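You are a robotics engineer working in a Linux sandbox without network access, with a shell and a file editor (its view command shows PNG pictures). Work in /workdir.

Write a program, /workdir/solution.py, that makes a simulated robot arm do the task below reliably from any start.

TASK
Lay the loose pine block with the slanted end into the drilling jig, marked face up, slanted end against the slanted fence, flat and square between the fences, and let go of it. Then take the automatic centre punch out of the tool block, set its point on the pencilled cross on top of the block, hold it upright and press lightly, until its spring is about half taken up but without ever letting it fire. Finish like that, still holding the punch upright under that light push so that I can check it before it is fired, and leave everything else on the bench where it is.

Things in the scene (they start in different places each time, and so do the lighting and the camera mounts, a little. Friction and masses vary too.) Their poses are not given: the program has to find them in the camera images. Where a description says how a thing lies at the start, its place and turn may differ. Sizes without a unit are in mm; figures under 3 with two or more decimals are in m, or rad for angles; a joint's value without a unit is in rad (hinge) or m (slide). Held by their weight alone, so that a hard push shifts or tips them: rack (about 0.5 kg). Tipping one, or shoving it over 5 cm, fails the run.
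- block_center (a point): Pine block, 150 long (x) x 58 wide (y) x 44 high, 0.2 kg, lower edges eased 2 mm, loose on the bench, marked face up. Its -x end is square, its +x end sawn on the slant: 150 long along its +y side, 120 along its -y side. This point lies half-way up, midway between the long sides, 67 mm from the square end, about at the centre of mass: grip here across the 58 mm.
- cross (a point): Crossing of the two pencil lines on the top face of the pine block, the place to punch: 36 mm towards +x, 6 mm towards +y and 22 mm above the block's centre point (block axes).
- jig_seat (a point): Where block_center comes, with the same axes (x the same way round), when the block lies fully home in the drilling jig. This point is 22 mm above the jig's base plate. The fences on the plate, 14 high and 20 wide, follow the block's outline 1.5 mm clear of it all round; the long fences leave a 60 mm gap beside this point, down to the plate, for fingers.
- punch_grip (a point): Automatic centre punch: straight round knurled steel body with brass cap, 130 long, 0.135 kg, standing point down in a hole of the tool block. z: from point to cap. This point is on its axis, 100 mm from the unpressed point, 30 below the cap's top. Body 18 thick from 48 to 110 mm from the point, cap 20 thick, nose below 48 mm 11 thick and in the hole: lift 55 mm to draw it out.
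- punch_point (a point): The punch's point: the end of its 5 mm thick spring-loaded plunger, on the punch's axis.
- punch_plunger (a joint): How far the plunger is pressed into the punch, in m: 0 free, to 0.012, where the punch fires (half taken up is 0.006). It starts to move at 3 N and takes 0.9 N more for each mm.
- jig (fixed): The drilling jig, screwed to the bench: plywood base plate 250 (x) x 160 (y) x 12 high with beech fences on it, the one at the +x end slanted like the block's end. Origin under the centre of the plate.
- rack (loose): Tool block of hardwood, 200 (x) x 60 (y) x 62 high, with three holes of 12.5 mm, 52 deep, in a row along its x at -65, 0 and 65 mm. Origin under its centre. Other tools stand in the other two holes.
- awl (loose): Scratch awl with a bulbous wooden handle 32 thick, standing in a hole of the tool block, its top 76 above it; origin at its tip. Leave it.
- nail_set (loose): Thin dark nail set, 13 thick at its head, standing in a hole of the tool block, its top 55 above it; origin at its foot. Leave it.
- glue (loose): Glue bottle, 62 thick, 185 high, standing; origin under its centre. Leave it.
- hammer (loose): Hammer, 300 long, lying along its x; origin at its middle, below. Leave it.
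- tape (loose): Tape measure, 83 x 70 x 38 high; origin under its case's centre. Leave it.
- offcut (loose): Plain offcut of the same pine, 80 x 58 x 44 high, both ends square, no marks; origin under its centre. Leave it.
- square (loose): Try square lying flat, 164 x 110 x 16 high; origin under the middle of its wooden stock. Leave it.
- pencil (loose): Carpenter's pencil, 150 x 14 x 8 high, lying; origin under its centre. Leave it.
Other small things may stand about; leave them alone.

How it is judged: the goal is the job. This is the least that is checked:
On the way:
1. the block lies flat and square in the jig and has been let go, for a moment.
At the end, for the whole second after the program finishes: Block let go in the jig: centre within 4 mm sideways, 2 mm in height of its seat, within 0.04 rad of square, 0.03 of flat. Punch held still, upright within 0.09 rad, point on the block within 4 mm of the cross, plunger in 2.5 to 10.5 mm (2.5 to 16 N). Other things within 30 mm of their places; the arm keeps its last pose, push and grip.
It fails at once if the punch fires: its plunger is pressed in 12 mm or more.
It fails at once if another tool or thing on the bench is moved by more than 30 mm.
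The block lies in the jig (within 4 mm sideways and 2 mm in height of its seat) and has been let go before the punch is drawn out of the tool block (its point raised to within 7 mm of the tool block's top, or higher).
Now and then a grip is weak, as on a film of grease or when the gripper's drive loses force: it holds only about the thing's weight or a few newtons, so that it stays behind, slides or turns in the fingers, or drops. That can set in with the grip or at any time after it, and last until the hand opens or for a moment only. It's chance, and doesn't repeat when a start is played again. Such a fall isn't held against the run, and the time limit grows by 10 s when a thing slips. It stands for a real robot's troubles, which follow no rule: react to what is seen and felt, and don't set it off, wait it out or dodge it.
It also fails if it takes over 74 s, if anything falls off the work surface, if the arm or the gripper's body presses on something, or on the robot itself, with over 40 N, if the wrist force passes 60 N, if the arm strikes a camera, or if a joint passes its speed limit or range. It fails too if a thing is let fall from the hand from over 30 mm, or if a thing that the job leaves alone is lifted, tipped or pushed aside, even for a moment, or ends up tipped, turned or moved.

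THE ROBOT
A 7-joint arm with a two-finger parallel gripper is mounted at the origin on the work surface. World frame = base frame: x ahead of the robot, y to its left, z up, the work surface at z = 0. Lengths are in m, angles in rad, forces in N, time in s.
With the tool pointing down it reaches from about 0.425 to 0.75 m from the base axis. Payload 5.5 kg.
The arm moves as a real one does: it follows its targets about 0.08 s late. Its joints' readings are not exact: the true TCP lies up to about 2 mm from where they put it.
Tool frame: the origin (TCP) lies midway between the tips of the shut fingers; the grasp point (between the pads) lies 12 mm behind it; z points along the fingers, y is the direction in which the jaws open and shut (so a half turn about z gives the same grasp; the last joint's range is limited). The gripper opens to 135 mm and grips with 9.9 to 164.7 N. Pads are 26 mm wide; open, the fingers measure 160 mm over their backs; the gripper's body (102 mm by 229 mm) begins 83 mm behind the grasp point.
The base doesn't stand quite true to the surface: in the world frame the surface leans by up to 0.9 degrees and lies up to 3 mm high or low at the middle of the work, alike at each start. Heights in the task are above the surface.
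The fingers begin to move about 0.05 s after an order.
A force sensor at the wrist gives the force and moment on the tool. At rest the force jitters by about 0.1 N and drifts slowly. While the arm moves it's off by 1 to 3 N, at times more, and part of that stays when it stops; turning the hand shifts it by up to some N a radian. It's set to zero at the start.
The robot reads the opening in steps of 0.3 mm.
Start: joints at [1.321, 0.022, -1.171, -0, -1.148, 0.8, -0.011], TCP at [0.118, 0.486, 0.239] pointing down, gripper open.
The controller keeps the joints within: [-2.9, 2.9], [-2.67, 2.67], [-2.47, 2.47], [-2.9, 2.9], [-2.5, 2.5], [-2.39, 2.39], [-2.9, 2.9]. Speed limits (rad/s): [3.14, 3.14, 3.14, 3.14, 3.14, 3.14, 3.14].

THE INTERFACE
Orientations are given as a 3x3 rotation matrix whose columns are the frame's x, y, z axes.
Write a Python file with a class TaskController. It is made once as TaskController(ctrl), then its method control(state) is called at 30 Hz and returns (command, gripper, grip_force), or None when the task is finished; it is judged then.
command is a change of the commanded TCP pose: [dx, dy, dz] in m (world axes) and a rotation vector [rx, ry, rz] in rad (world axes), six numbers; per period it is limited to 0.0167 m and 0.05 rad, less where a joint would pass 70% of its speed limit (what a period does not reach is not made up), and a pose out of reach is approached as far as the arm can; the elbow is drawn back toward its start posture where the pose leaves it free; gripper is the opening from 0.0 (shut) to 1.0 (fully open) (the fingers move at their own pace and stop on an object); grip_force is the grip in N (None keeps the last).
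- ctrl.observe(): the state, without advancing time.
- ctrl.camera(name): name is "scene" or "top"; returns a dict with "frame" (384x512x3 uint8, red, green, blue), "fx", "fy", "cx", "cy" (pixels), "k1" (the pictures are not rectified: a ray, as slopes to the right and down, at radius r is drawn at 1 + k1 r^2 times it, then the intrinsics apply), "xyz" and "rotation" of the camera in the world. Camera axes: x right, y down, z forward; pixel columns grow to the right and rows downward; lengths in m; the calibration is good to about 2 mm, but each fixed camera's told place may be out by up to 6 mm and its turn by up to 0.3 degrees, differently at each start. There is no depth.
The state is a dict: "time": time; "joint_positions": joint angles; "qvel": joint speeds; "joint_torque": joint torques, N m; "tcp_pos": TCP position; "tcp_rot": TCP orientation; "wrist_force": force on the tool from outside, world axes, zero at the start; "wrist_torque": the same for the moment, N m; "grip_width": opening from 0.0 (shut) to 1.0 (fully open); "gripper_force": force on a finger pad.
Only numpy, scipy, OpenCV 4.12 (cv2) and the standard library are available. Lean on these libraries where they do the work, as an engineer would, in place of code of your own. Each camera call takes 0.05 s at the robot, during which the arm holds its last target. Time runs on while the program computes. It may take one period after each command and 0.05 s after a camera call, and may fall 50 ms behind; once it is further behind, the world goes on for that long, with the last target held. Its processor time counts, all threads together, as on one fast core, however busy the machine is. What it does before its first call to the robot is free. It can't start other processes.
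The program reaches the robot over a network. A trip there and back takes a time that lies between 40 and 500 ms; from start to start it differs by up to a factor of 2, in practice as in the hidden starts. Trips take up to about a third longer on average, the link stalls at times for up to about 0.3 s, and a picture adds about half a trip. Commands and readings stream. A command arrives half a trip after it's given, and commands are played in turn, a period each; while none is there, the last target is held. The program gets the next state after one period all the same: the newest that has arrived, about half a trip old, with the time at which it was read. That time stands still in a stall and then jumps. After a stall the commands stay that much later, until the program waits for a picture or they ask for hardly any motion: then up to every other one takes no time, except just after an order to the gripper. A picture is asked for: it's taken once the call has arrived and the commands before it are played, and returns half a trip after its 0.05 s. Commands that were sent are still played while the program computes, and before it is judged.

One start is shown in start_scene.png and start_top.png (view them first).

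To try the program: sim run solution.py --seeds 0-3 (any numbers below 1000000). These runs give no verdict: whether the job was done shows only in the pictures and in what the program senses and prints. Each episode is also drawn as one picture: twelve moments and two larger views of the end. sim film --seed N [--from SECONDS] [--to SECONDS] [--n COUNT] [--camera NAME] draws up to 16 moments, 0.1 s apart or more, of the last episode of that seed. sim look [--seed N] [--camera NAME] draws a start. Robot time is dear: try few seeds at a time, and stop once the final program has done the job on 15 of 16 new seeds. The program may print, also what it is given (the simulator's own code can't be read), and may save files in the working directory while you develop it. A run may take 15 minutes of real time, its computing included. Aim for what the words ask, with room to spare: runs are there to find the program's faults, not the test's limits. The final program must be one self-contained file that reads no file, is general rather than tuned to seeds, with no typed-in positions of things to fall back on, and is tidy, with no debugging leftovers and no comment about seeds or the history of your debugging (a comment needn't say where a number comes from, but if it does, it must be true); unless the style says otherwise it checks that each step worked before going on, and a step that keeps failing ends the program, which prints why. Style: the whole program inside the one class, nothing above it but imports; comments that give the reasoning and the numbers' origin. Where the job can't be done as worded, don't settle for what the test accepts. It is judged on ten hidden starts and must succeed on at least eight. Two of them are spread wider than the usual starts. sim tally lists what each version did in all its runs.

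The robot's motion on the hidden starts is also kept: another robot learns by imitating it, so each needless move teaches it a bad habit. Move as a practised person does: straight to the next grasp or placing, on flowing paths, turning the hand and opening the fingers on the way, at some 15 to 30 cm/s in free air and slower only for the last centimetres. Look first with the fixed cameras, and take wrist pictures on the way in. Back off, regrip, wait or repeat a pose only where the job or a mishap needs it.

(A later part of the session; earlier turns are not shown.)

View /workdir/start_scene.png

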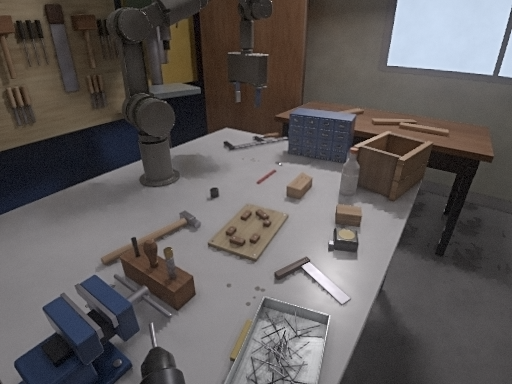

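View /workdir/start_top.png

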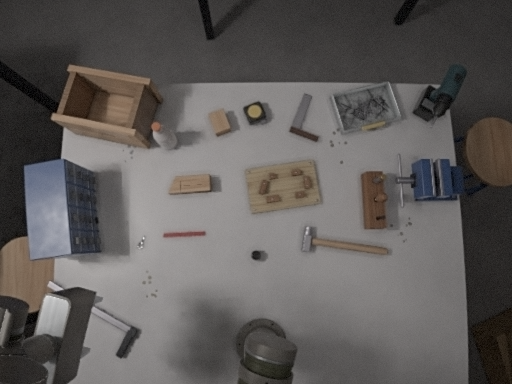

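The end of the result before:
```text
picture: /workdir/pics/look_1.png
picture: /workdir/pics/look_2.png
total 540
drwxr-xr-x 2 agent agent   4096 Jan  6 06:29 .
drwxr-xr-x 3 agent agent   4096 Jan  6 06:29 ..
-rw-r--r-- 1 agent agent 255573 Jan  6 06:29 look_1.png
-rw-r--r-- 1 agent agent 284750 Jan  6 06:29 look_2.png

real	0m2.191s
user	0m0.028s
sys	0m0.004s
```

```bash
cd /workdir; mkdir -p data; for s in $(seq 0 39); do sim look --seed $s --camera top >/dev/null; cp pics/look_$s.png data/look_top_$s.png; sim look --seed $s --camera scene >/dev/null; cp pics/look_$s.png data/look_scene_$s.png; rm pics/look_$s.png; done; python3 -c "
import cv2,numpy as np
for n in ['top','scene']:
  for k in range(2):
    ims=[cv2.imread(f'data/look_{n}_{s}.png') for s in range(k*12,k*12+12)]
    cv2.imwrite(f'/tmp/m_{n}{k}.png',np.vstack([np.hstack(ims[i*4:i*4+4]) for i in range(3)]))
"
```

View /tmp/m_top0.png

View /tmp/m_scene0.png

```text
cp: cannot stat 'pics/look_0.png': No such file or directory
cp: cannot stat 'pics/look_0.png': No such file or directory
rm: cannot remove 'pics/look_0.png': No such file or directory
[ WARN:0@0.008] global loadsave.cpp:275 findDecoder imread_('data/look_top_0.png'): can't open/read file: check file path/integrity
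Traceback (most recent call last):
  File "<string>", line 6, in <module>
    cv2.imwrite(f'/tmp/m_{n}{k}.png',np.vstack([np.hstack(ims[i*4:i*4+4]) for i in range(3)]))
                                                ~~~~~~~~~^^^^^^^^^^^^^^^^
ValueError: all the input arrays must have same number of dimensions, but the array at index 0 has 1 dimension(s) and the array at index 1 has 3 dimension(s)
```

```text
The path /tmp/m_top0.png does not exist. Please provide a valid path.
```

```text
The path /tmp/m_scene0.png does not exist. Please provide a valid path.
```

```bash
cd /workdir; sim look --seed 0 --camera top; ls pics; python3 -c "
import cv2,numpy as np
for n in ['top','scene']:
  for k in range(3):
    ims=[cv2.imread(f'data/look_{n}_{s}.png') for s in range(k*12+1,k*12+13)]
    cv2.imwrite(f'/tmp/m_{n}{k}.png',np.vstack([np.hstack(ims[i*4:i*4+4]) for i in range(3)]))
"
```

View /tmp/m_top0.png

View /tmp/m_scene0.png

```text
picture: /workdir/pics/look_83.png
look_40.png
look_41.png
look_42.png
look_43.png
look_44.png
look_45.png
look_46.png
look_47.png
look_48.png
look_49.png
look_50.png
look_51.png
look_52.png
look_53.png
look_54.png
look_55.png
look_56.png
look_57.png
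look_58.png
look_59.png
look_60.png
look_61.png
look_62.png
look_63.png
look_64.png
look_65.png
look_66.png
look_67.png
look_68.png
look_69.png
look_70.png
look_71.png
look_72.png
look_73.png
look_74.png
look_75.png
look_76.png
look_77.png
look_78.png
look_79.png
look_80.png
look_81.png
look_82.png
look_83.png
```

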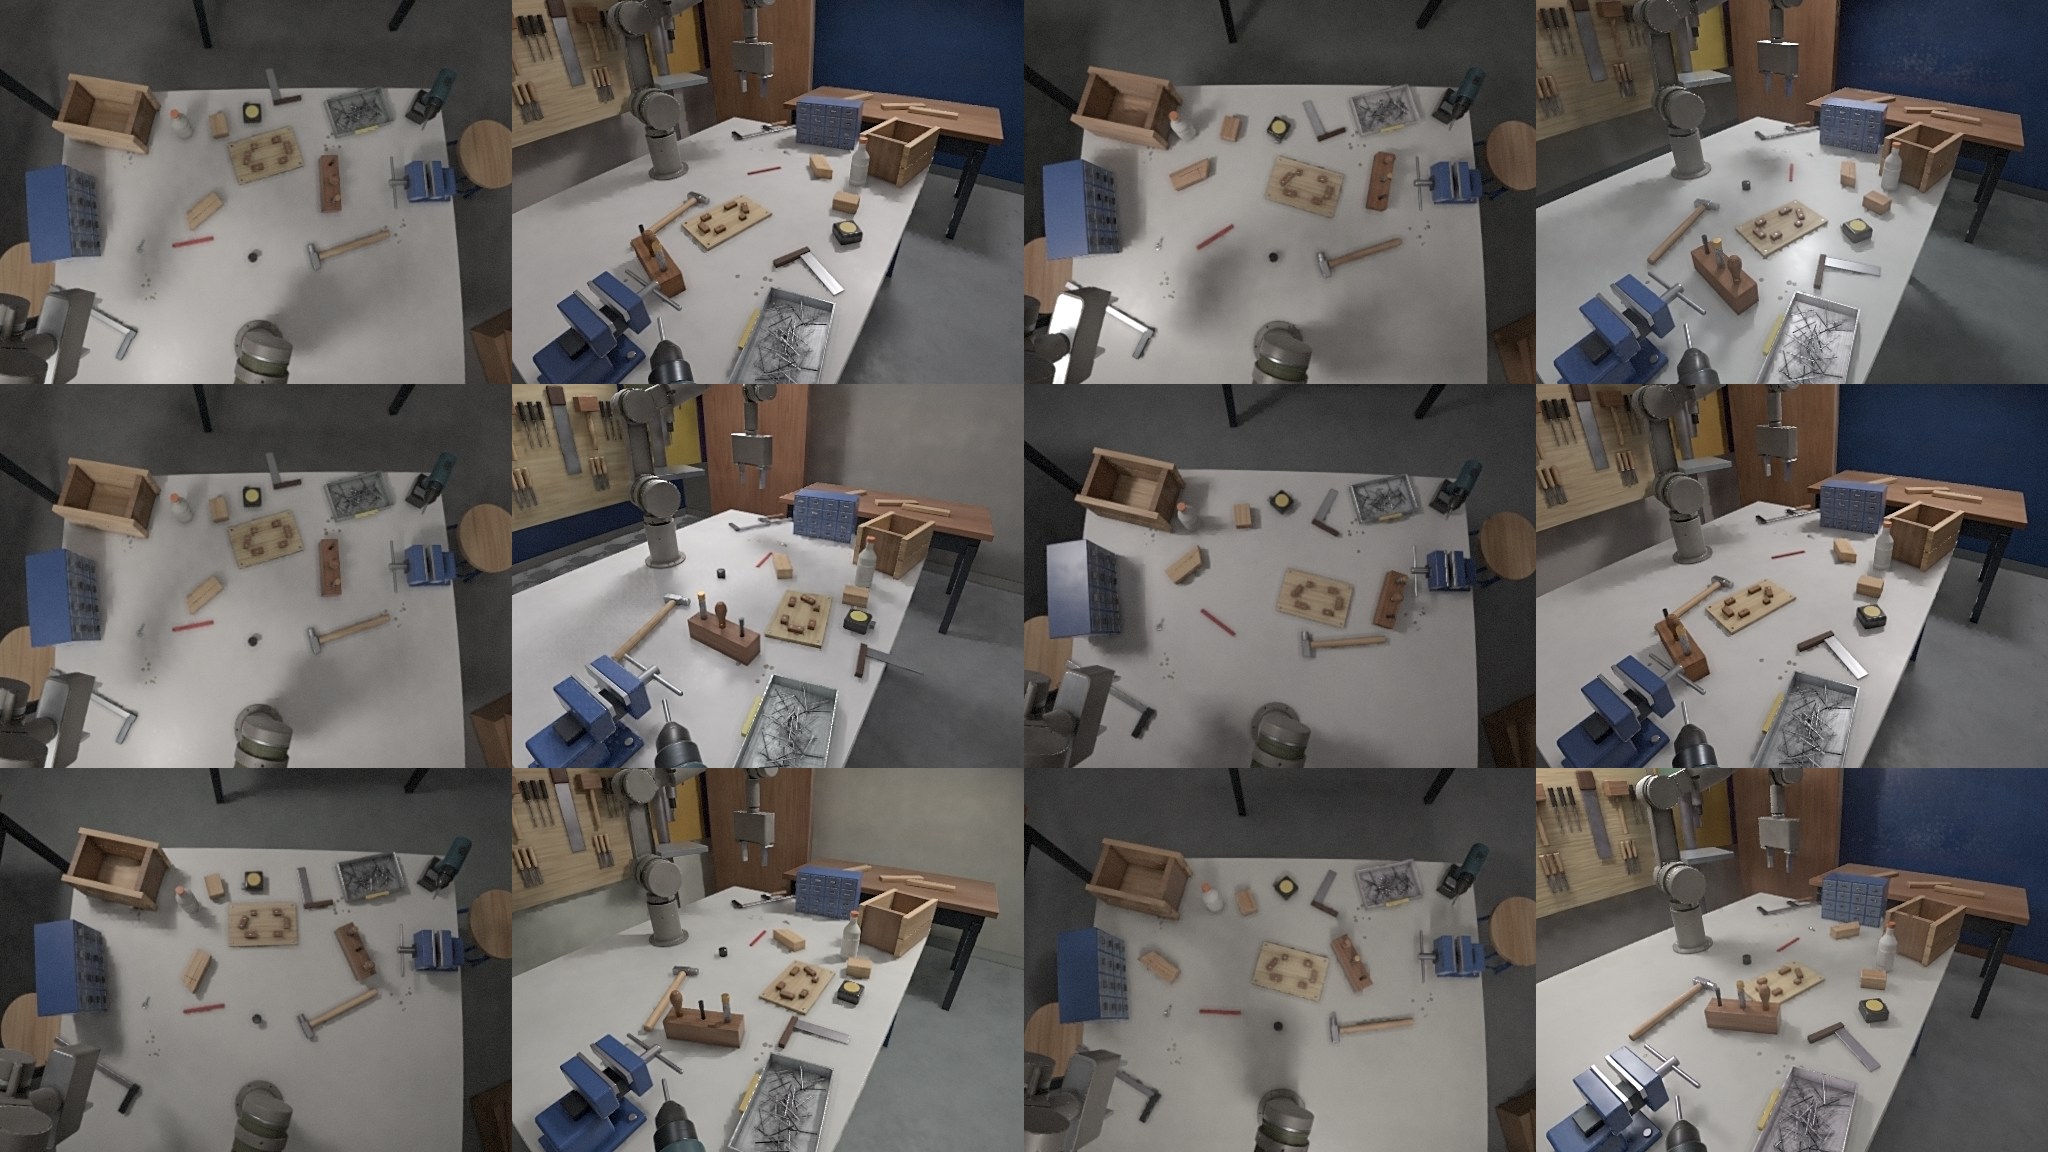

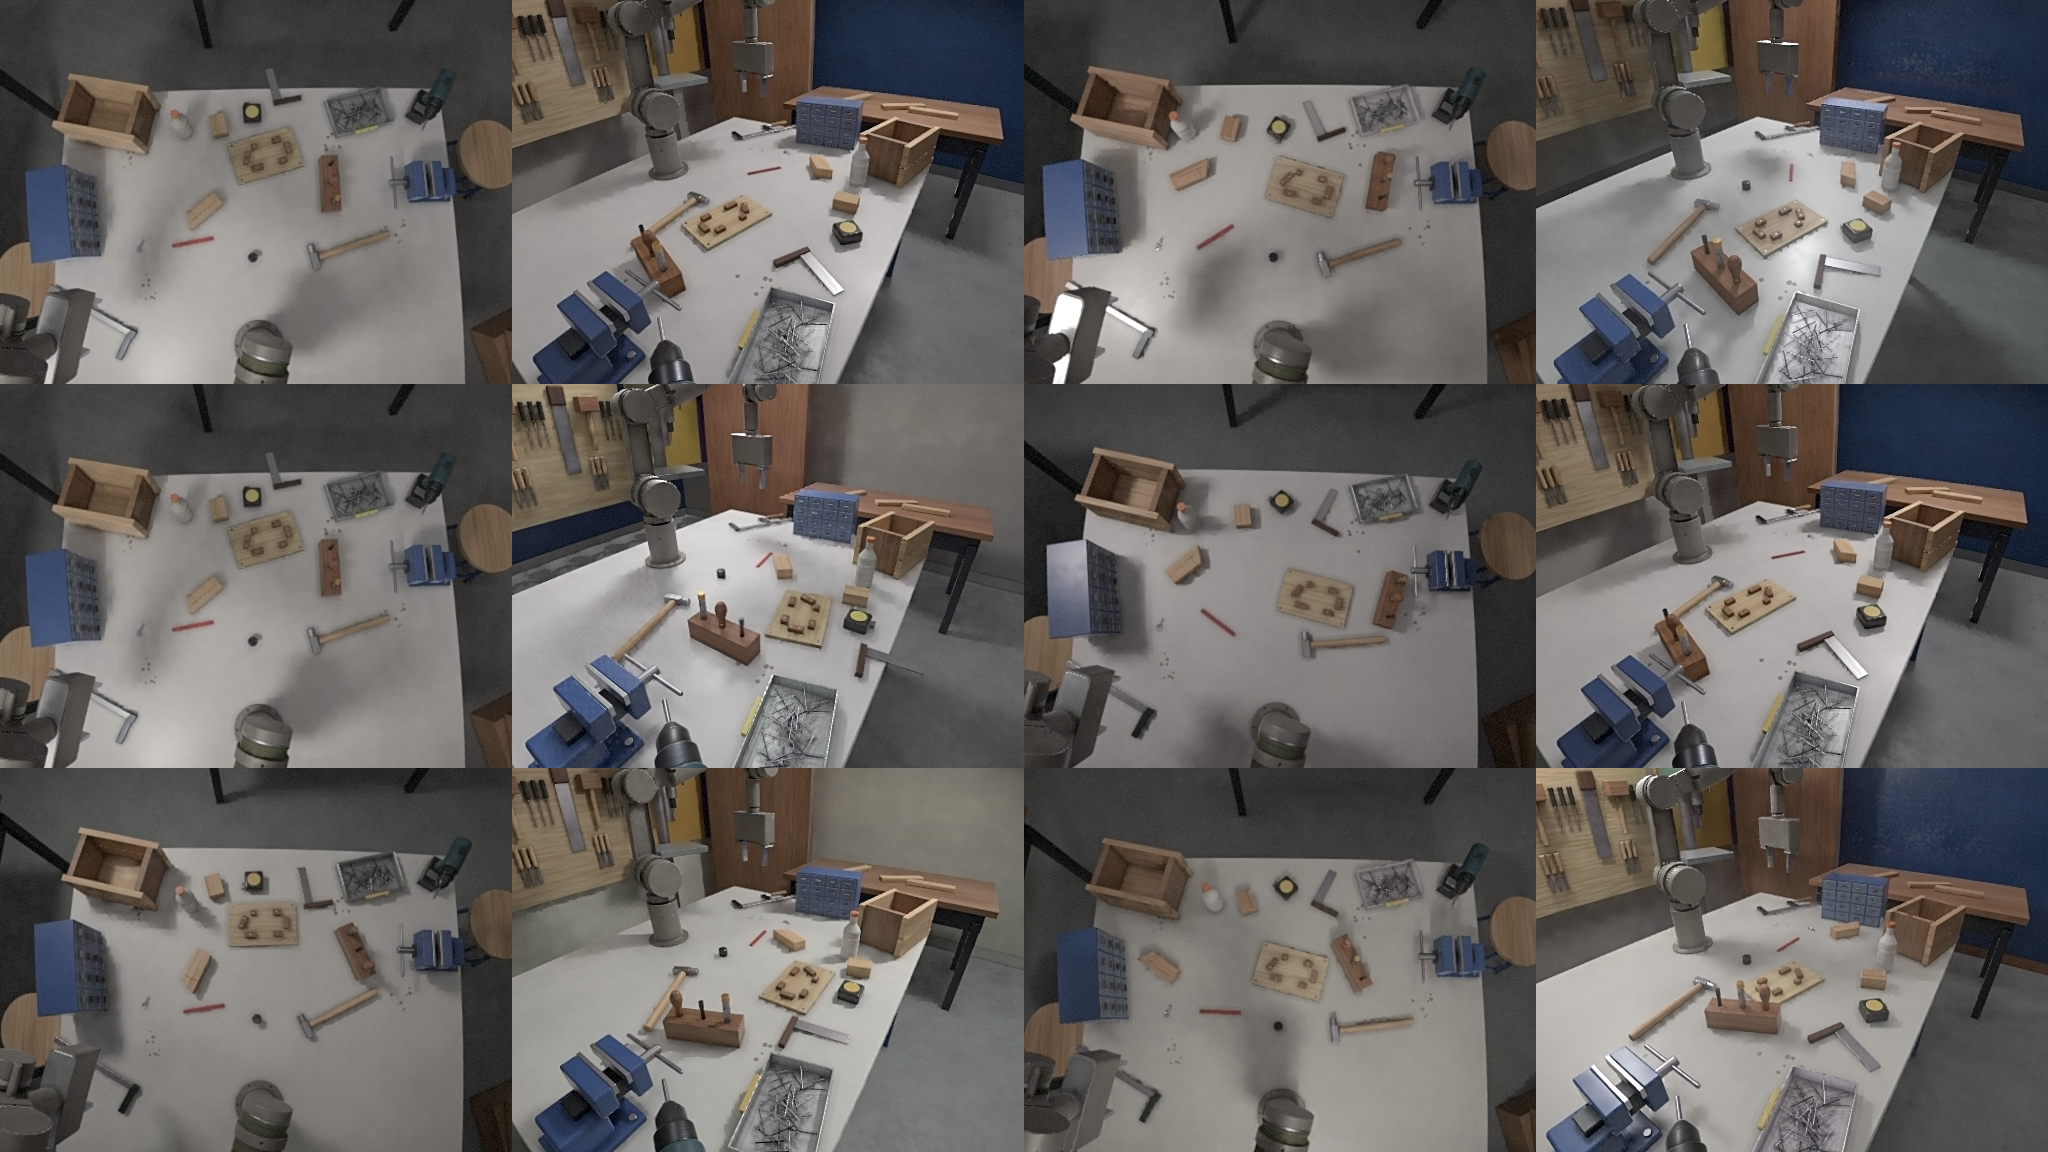

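```bash
cd /workdir; rm -f data/* pics/*; cat > cap.py <<'E'
import numpy as np, pickle, time, os
class TaskController:
    def __init__(s, ctrl):
        s.c=ctrl
    def control(s, st):
        d={'st':st}
        for n in ['top','scene']:
            d[n]=s.c.camera(n); d[n+'2']=s.c.camera(n)
            print(s.c.observe()['time'])
        fn='data/cap_%d.pkl'%time.time_ns()
        pickle.dump(d,open(fn,'wb')); print(fn)
        np.set_printoptions(precision=4,suppress=True)
        print(st)
        for n in ['top','scene']: print({k:v for k,v in d[n].items() if k!='frame'})
        return None
E
time sim run cap.py --seeds 0-1; ls data pics
```

```text
seed 0: ran (1.82 s)
  peaks (forces smoothed over 0.04 s; joint_speed as a share of its limit): {'wrist_N': 0.03, 'joint_speed': 0.0}
  printed:
    0.2417
    0.5
    data/cap_1799217138311503224.pkl
    {'time': 0.0, 'joint_positions': array([ 1.3206,  0.023 , -1.1715,  0.0001, -1.1482,  0.8002, -0.0114]), 'qvel': array([-0.0022, -0.0008, -0.0017, -0.    ,  0.0013,  0.0034,  0.0004]), 'joint_torque': array([  0.3074, -39.9527,  39.6448,  -1.5846,   4.1811,  -0.0685,
             0.0038]), 'tcp_pos': array([0.1182, 0.4855, 0.238 ]), 'tcp_rot': array([[-0.2366, -0.9716, -0.0004],
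           [-0.9716,  0.2366, -0.0012],
           [ 0.0012,  0.0001, -1.    ]]), 'wrist_force': array([0., 0., 0.]), 'wrist_torque': array([-0.0029, -0.0019, -0.0043]), 'gripper_force': 0.0, 'grip_width': 1.0004143237644274}
    {'fx': 342.77993556895575, 'fy': 342.77993556895575, 'cx': 255.15137866464923, 'cy': 188.45786556659982, 'k1': -0.10533442002922043, 'xyz': array([0.3434, 0.0159, 1.2215]), 'rotation': array([[-0.0074, -0.986 ,  0.1665],
           [-0.9999,  0.0047, -0.0166],
           [ 0.0156, -0.1666, -0.9859]])}
    {'fx': 292.3825312197565, 'fy': 292.3825312197565, 'cx': 256.9798091333448, 'cy': 187.95083306652742, 'k1': -0.06639336556687472, 'xyz': array([ 0.9803, -0.6825,  0.602 ]), 'rotation': array([[ 0.8348,  0.2877, -0.4694],
           [ 0.5505, -0.4382,  0.7106],
           [-0.0013, -0.8516, -0.5242]])}
seed 1: ran (1.92 s)
  peaks (forces smoothed over 0.04 s; joint_speed as a share of its limit): {'wrist_N': 0.03, 'joint_speed': 0.0}
  printed:
    0.2667
    0.5917
    data/cap_1799217138336203422.pkl
    {'time': 0.0, 'joint_positions': array([ 1.3206,  0.023 , -1.1716,  0.0001, -1.1482,  0.8002, -0.0114]), 'qvel': array([-0.0019, -0.    ,  0.0024,  0.0018,  0.0015,  0.0018,  0.001 ]), 'joint_torque': array([  0.3079, -39.9483,  39.6469,  -1.5794,   4.185 ,  -0.0668,
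             0.0037]), 'tcp_pos': array([0.1182, 0.4855, 0.238 ]), 'tcp_rot': array([[-0.2365, -0.9716, -0.0004],
           [-0.9716,  0.2365, -0.0013],
           [ 0.0013,  0.0001, -1.    ]]), 'wrist_force': array([0., 0., 0.]), 'wrist_torque': array([ 0.0043, -0.0098,  0.0029]), 'gripper_force': 0.0, 'grip_width': 1.0004143237644274}
    {'fx': 342.77993556895575, 'fy': 342.77993556895575, 'cx': 255.15137866464923, 'cy': 188.45786556659982, 'k1': -0.10533442002922043, 'xyz': array([0.3258, 0.0268, 1.2423]), 'rotation': array([[-0.0199, -0.9844,  0.175 ],
           [-0.9998,  0.0179, -0.0129],
           [ 0.0096, -0.1752, -0.9845]])}
    {'fx': 292.3825312197565, 'fy': 292.3825312197565, 'cx': 256.9798091333448, 'cy': 187.95083306652742, 'k1': -0.06639336556687472, 'xyz': array([ 0.9833, -0.7045,  0.5639]), 'rotation': array([[ 0.8411,  0.2676, -0.4701],
           [ 0.5409, -0.4068,  0.7362],
           [ 0.0057, -0.8735, -0.4869]])}
2 run
data:
cap_1799217138311503224.pkl
cap_1799217138336203422.pkl

pics:

real	0m3.515s
user	0m0.030s
sys	0m0.009s
```

```bash
cd /workdir; sim run cap.py --seeds 2-29 | grep -E "^seed|data/" | paste - - | awk '{print $2,$NF}' | tr -d ':' > /tmp/map; cat /tmp/map | head -3; mv data/cap_1799217138311503224.pkl data/s0.pkl; mv data/cap_1799217138336203422.pkl data/s1.pkl; while read s f; do mv $f data/s$s.pkl; done < /tmp/map; ls data pics; sim tally
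```

```text
2 data/cap_1799217149266337551.pkl
3 data/cap_1799217149196733745.pkl
4 data/cap_1799217149348938806.pkl
data:
s0.pkl
s1.pkl
s10.pkl
s11.pkl
s12.pkl
s13.pkl
s14.pkl
s15.pkl
s16.pkl
s17.pkl
s18.pkl
s19.pkl
s2.pkl
s20.pkl
s21.pkl
s22.pkl
s23.pkl
s24.pkl
s25.pkl
s26.pkl
s27.pkl
s28.pkl
s29.pkl
s3.pkl
s4.pkl
s5.pkl
s6.pkl
s7.pkl
s8.pkl
s9.pkl

pics:
version 1, cap.py: 30 runs, on seeds 0-29; peak wrist force 0 N, highest fall 0 mm, largest shift of a thing to be left alone 0 mm
The program as it stands hasn't run.
```

```bash
cd /workdir; cat > /tmp/v.py <<'E'
import pickle,cv2,numpy as np
D=[pickle.load(open(f'data/s{s}.pkl','rb')) for s in range(30)]
ims=[d['top']['frame'][70:290,110:440,::-1] for d in D]
cv2.imwrite('/tmp/a.png',np.vstack([np.hstack(ims[i*6:i*6+6]) for i in range(5)]))
ims=[d['scene']['frame'][130:350,70:400,::-1] for d in D]
cv2.imwrite('/tmp/b.png',np.vstack([np.hstack(ims[i*6:i*6+6]) for i in range(5)]))
for n in ['top','scene']:
    X=np.array([d[n]['xyz'] for d in D]);print(X.mean(0),X.std(0))
    print([ round(float(np.std(d[n]['frame'].astype(float)-d[n+'2']['frame'])/1.414),1) for d in D])
    print(set((d[n]['fx'],d[n]['k1']) for d in D))
E
python3 /tmp/v.py
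```

View /tmp/a.png

View /tmp/b.png

```text
[0.34631796 0.02597029 1.24146426] [0.01290222 0.01206097 0.00976341]
[2.3, 2.2, 2.5, 2.3, 2.3, 2.5, 2.2, 2.3, 2.4, 2.4, 2.3, 2.3, 2.4, 2.3, 2.4, 2.3, 2.4, 2.3, 2.3, 2.4, 2.4, 2.4, 2.2, 2.3, 2.4, 2.1, 2.2, 2.5, 2.4, 2.2]
{(342.77993556895575, -0.10533442002922043)}
[ 0.99157371 -0.68491258  0.58295893] [0.01019503 0.01232258 0.01227964]
[1.9, 1.7, 2.0, 1.7, 1.8, 1.9, 1.7, 1.7, 1.7, 1.7, 1.7, 1.7, 1.8, 1.9, 1.7, 1.8, 1.8, 2.0, 2.2, 1.8, 1.8, 1.8, 1.8, 1.7, 1.8, 1.7, 1.8, 1.6, 1.8, 1.6]
{(292.3825312197565, -0.06639336556687472)}
```

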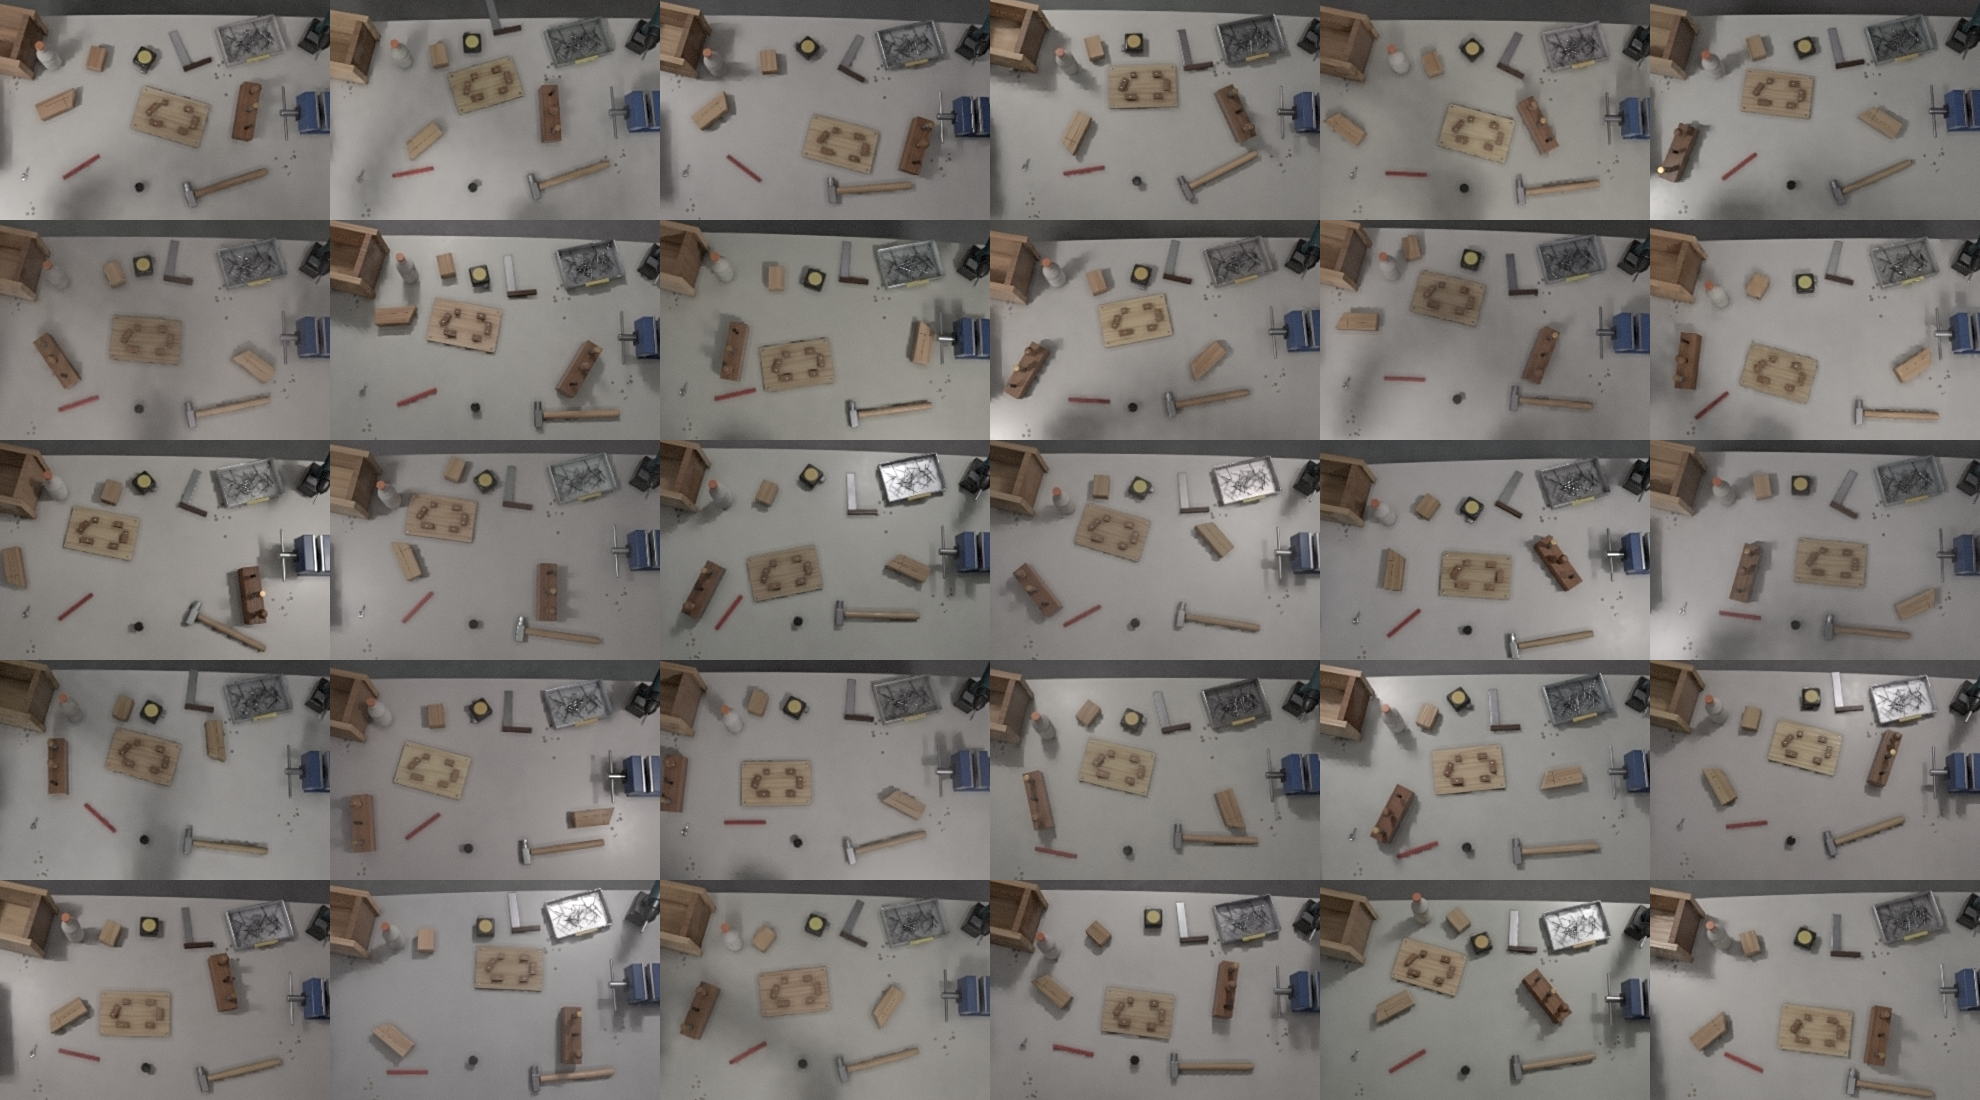

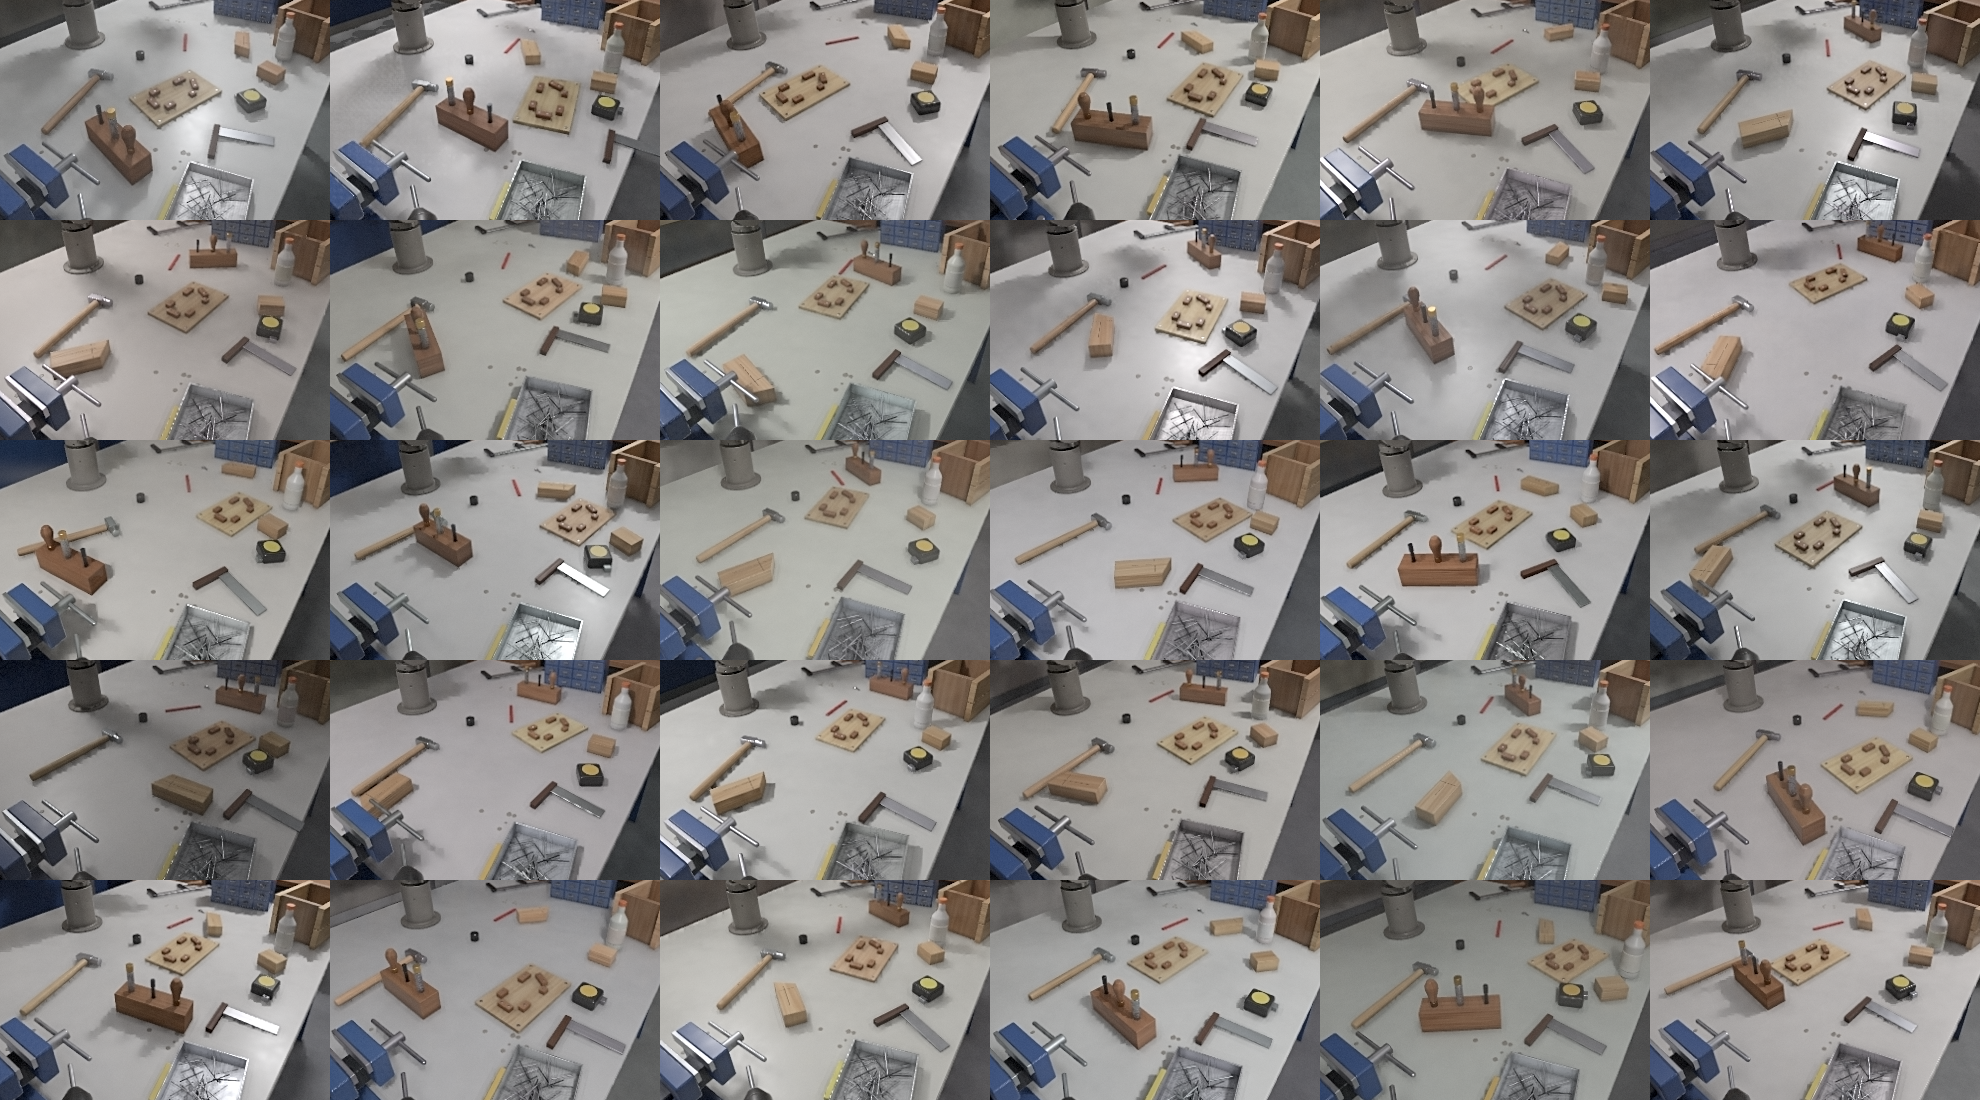

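```bash
cd /workdir; cat > /tmp/v.py <<'E'
import pickle,cv2,numpy as np
d=pickle.load(open('data/s3.pkl','rb'))
rows=[]
for n,sl in [('top',(slice(120,235),slice(170,390))),('scene',(slice(165,290),slice(130,350)))]:
    f=d[n]['frame'][sl].astype(float)
    Y=f.mean(2); C=f[...,0]-f[...,2]
    ims=[f[...,::-1]*1.3,np.dstack([C*3+40]*3)]
    rows.append(np.hstack([cv2.resize(np.clip(i,0,255).astype(np.uint8),None,fx=4.5,fy=4.5,interpolation=cv2.INTER_NEAREST) for i in ims]))
cv2.imwrite('/tmp/a.png',np.vstack(rows))
f=d['top']['frame'].astype(int)
np.set_printoptions(linewidth=200)
for r in (150,160):
  print(f[r,222:240].T)
print(f[145:185,262].T)
E
python3 /tmp/v.py
```

View /tmp/a.png

```text
[[157 153 153 147 147 145 142 135 139 141 144 141 142 141 142 141 139 141]
 [154 150 149 143 142 138 133 124 125 126 129 126 126 126 127 126 125 126]
 [149 145 145 138 135 130 121 109 108 107 109 106 106 106 107 106 106 108]]
[[145 146 146 143 139 138 133 134 138 135 138 140 139 134 136 129 119  94]
 [141 143 143 139 134 131 123 122 124 120 122 124 124 118 120 113 103  78]
 [137 138 138 134 128 123 112 108 107 101 103 104 104  99 102  96  86  63]]
[[143 138 139 141 142 140 145 141 134 133 139 140 133 127 136 134 133 131 125 133 140 138 135 128 126 127 132 131 134 131 136 128  89  74 108 128 141 144 145 146]
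 [128 123 124 126 126 125 130 125 119 118 123 124 116 111 119 117 116 114 108 117 123 122 118 112 109 110 115 115 118 116 122 116  80  67 103 124 138 141 142 143]
 [108 103 105 107 107 106 110 106  99  98 103 104  96  91  99  98  96  94  88  97 104 103  99  93  90  90  96  95  99  97 105 101  68  58  97 119 134 137 138 139]]
```

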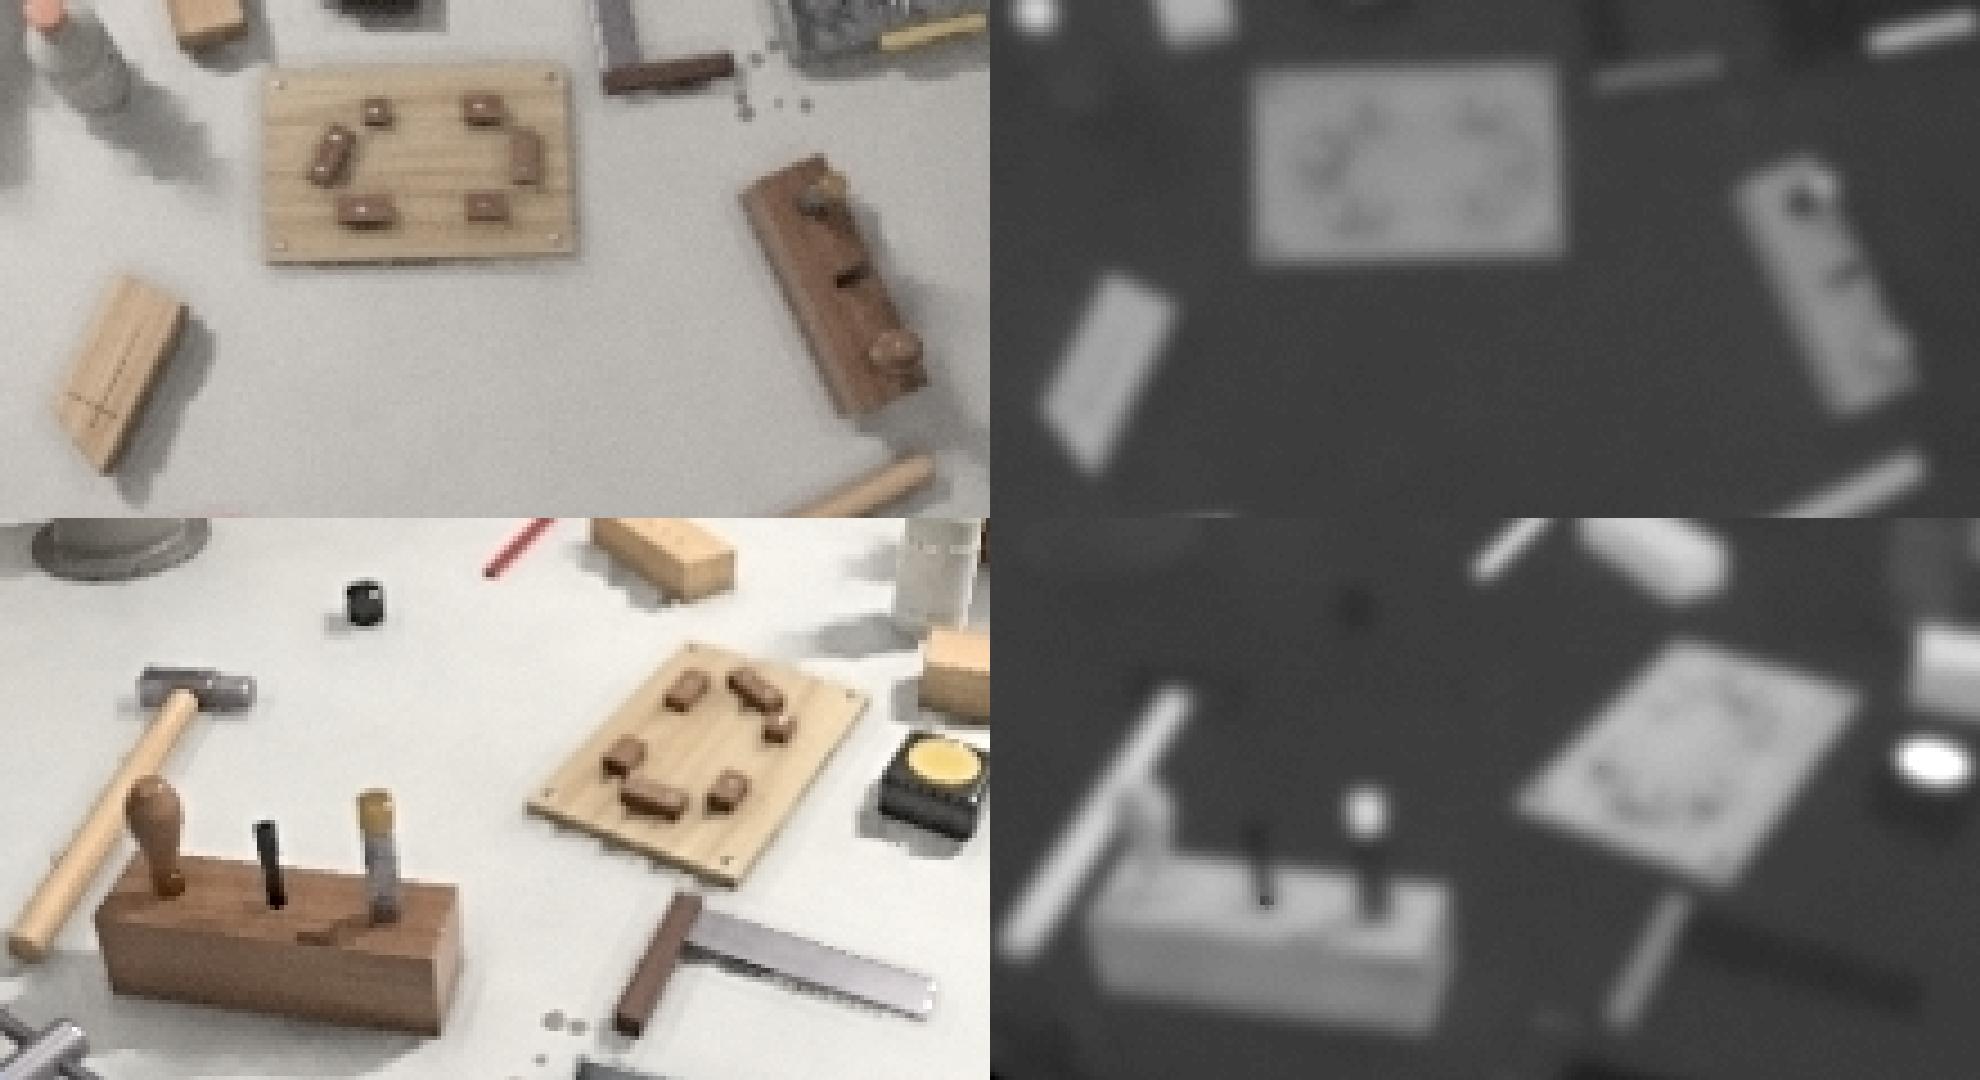

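```bash
cd /workdir; cat > probe.py <<'E'
import numpy as np, pickle, time, os
from scipy.spatial.transform import Rotation as Ro
class TaskController:
    def __init__(s, ctrl):
        s.c=ctrl; s.g=s.run(); s.log=[]; s.pics=[]; s.w=1.0
    def control(s, st):
        s.st=st
        try: c=next(s.g)
        except StopIteration:
            pickle.dump((s.log,s.pics),open('data/probe_%d.pkl'%time.time_ns(),'wb')); return None
        s.log.append((st,s.p.copy(),s.R.copy(),s.w))
        return c,s.w,40
    def step(s,p,R):
        c=np.r_[p-s.p,Ro.from_matrix(R@s.R.T).as_rotvec()]; s.p=p.copy(); s.R=R; return c
    def RR(s,yaw): return Ro.from_euler('z',yaw).as_matrix()@np.diag([1,-1,-1.])
    def go(s,p,yaw,T):
        p0=s.p.copy(); y0=s.yaw; n=int(T*30)
        a0=np.arctan2(p0[1],p0[0]);a1=np.arctan2(p[1],p[0]);r0=np.hypot(*p0[:2]);r1=np.hypot(*p[:2])
        for i in range(1,n+1):
            u=i/n;u=u**3*(10-15*u+6*u*u)
            a=a0+(a1-a0)*u;r=r0+(r1-r0)*u
            s.yaw=y0+(yaw-y0)*u
            yield s.step(np.array([r*np.cos(a),r*np.sin(a),p0[2]+(p[2]-p0[2])*u]),s.RR(s.yaw))
        for i in range(12): yield np.zeros(6)
    def pic(s):
        d={n:s.c.camera(n) for n in ['top','scene']}; d['st']=s.c.observe(); d['p']=s.p.copy(); s.pics.append(d)
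        st=d['st'];print(round(st['time'],2),s.p.round(4),(st['tcp_pos']-s.p).round(4),Ro.from_matrix(st['tcp_rot']@s.R.T).as_rotvec().round(4),st['joint_positions'].round(2),st['wrist_force'].round(2),st['wrist_torque'].round(2))
    def touch(s):
        f0=s.st['wrist_force'][2]
        while s.st['wrist_force'][2]-f0<4 and s.p[2]>-0.012:
            yield s.step(s.p-[0,0,0.0002],s.R)
        for i in range(10): yield np.zeros(6)
        s.pic()
    def run(s):
        s.p=s.st['tcp_pos'].copy(); s.R=s.st['tcp_rot'].copy(); s.yaw=np.arctan2(s.R[1,0],s.R[0,0])
        s.pic()
        yield from s.go([0.45,0.4,0.2],-np.pi/2,2); s.pic()
        s.w=0.43
        yield from s.go([0.45,0.4,0.04],-np.pi,2); s.pic()
        s.w=0
        yield from s.go([0.45,0.4,0.012],-np.pi,1.2); yield from s.touch()
        yield from s.go([0.45,0.4,0.12],-np.pi,1)
        yield from s.go([0.46,0.0,0.12],-np.pi/2,2); s.pic()
        yield from s.go([0.46,0.0,0.012],-np.pi/2,1.2); yield from s.touch()
        s.w=0.43
        yield from s.go([0.48,0.0,0.08],-np.pi/2,1)
        yield from s.go([0.62,0.0,0.06],-np.pi/2,1.2); s.pic()
        s.w=1
        yield from s.go([0.62,0.0,0.15],-np.pi,1.6); s.pic()
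        s.w=0.13
        yield from s.go([0.62,0.0,0.15],-np.pi*1.25,1.2); s.pic()
        yield from s.go([0.62,0.0,0.22],-np.pi*1.25,0.8)
        s.w=0.43
        yield from s.go([0.55,-0.35,0.22],-np.pi*1.25,1.8); s.pic()
        yield from s.go([0.55,-0.35,0.22],-np.pi*0.75,1.8); s.pic()
E
sim run probe.py --seeds 3; ls data/probe* pics
```

```text
seed 3: stopped at 18.43 s: the force at the wrist passed 60 N (18.43 s)
  peaks (forces smoothed over 0.04 s; joint_speed as a share of its limit): {'wrist_N': 60.13, 'joint_speed': 0.68}
  printed:
    0.23 [0.1182 0.4855 0.238 ] [ 0. -0.  0.] [-0. -0. -0.] [ 1.32  0.02 -1.17  0.   -1.15  0.8  -0.01] [ 0.02 -0.05 -0.06] [ 0.01 -0.   -0.  ]
    2.9 [0.45 0.4  0.2 ] [0.0003 0.0001 0.0006] [ 0.0007 -0.0007  0.    ] [ 0.72  0.3  -0.98  0.   -1.    0.87 -0.85] [-0.2  -0.01 -0.28] [-0.01 -0.01 -0.02]
    5.56 [0.45 0.4  0.04] [0.0004 0.0002 0.0006] [ 0.0008 -0.0008 -0.0013] [ 0.72  0.32 -1.27  0.   -0.95  0.6   0.72] [ 0.25 -0.47 -0.4 ] [ 0.01  0.03 -0.  ]
    10.32 [ 0.45    0.4    -0.0032] [0.0003 0.0002 0.0018] [-0.0005 -0.0017 -0.0005] [ 0.72  0.35 -1.32 -0.   -0.92  0.55  0.72] [-3.47 -3.03 14.69] [-0.77  0.8  -0.04]
    14.4 [0.46 0.   0.12] [-0.0009  0.0002  0.0004] [0.0011 0.0021 0.    ] [-0.01 -0.1  -1.53  0.   -1.16  0.55 -1.58] [-0.1  -0.08 -0.4 ] [-0.02 -0.01 -0.01]
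    18.2 [0.46   0.     0.0024] [0.0002 0.0009 0.0015] [ 0.0024 -0.0002  0.0003] [-0.01 -0.05 -1.73  0.   -1.07  0.39 -1.58] [-6.68  0.76 20.32] [-0.03  1.6  -0.04]
seed 3 drawn, picture: /workdir/pics/film_31_3.png
1 run
pics:
film_31_3.png
ls: cannot access 'data/probe*': No such file or directory
```

View /workdir/pics/film_31_3.png

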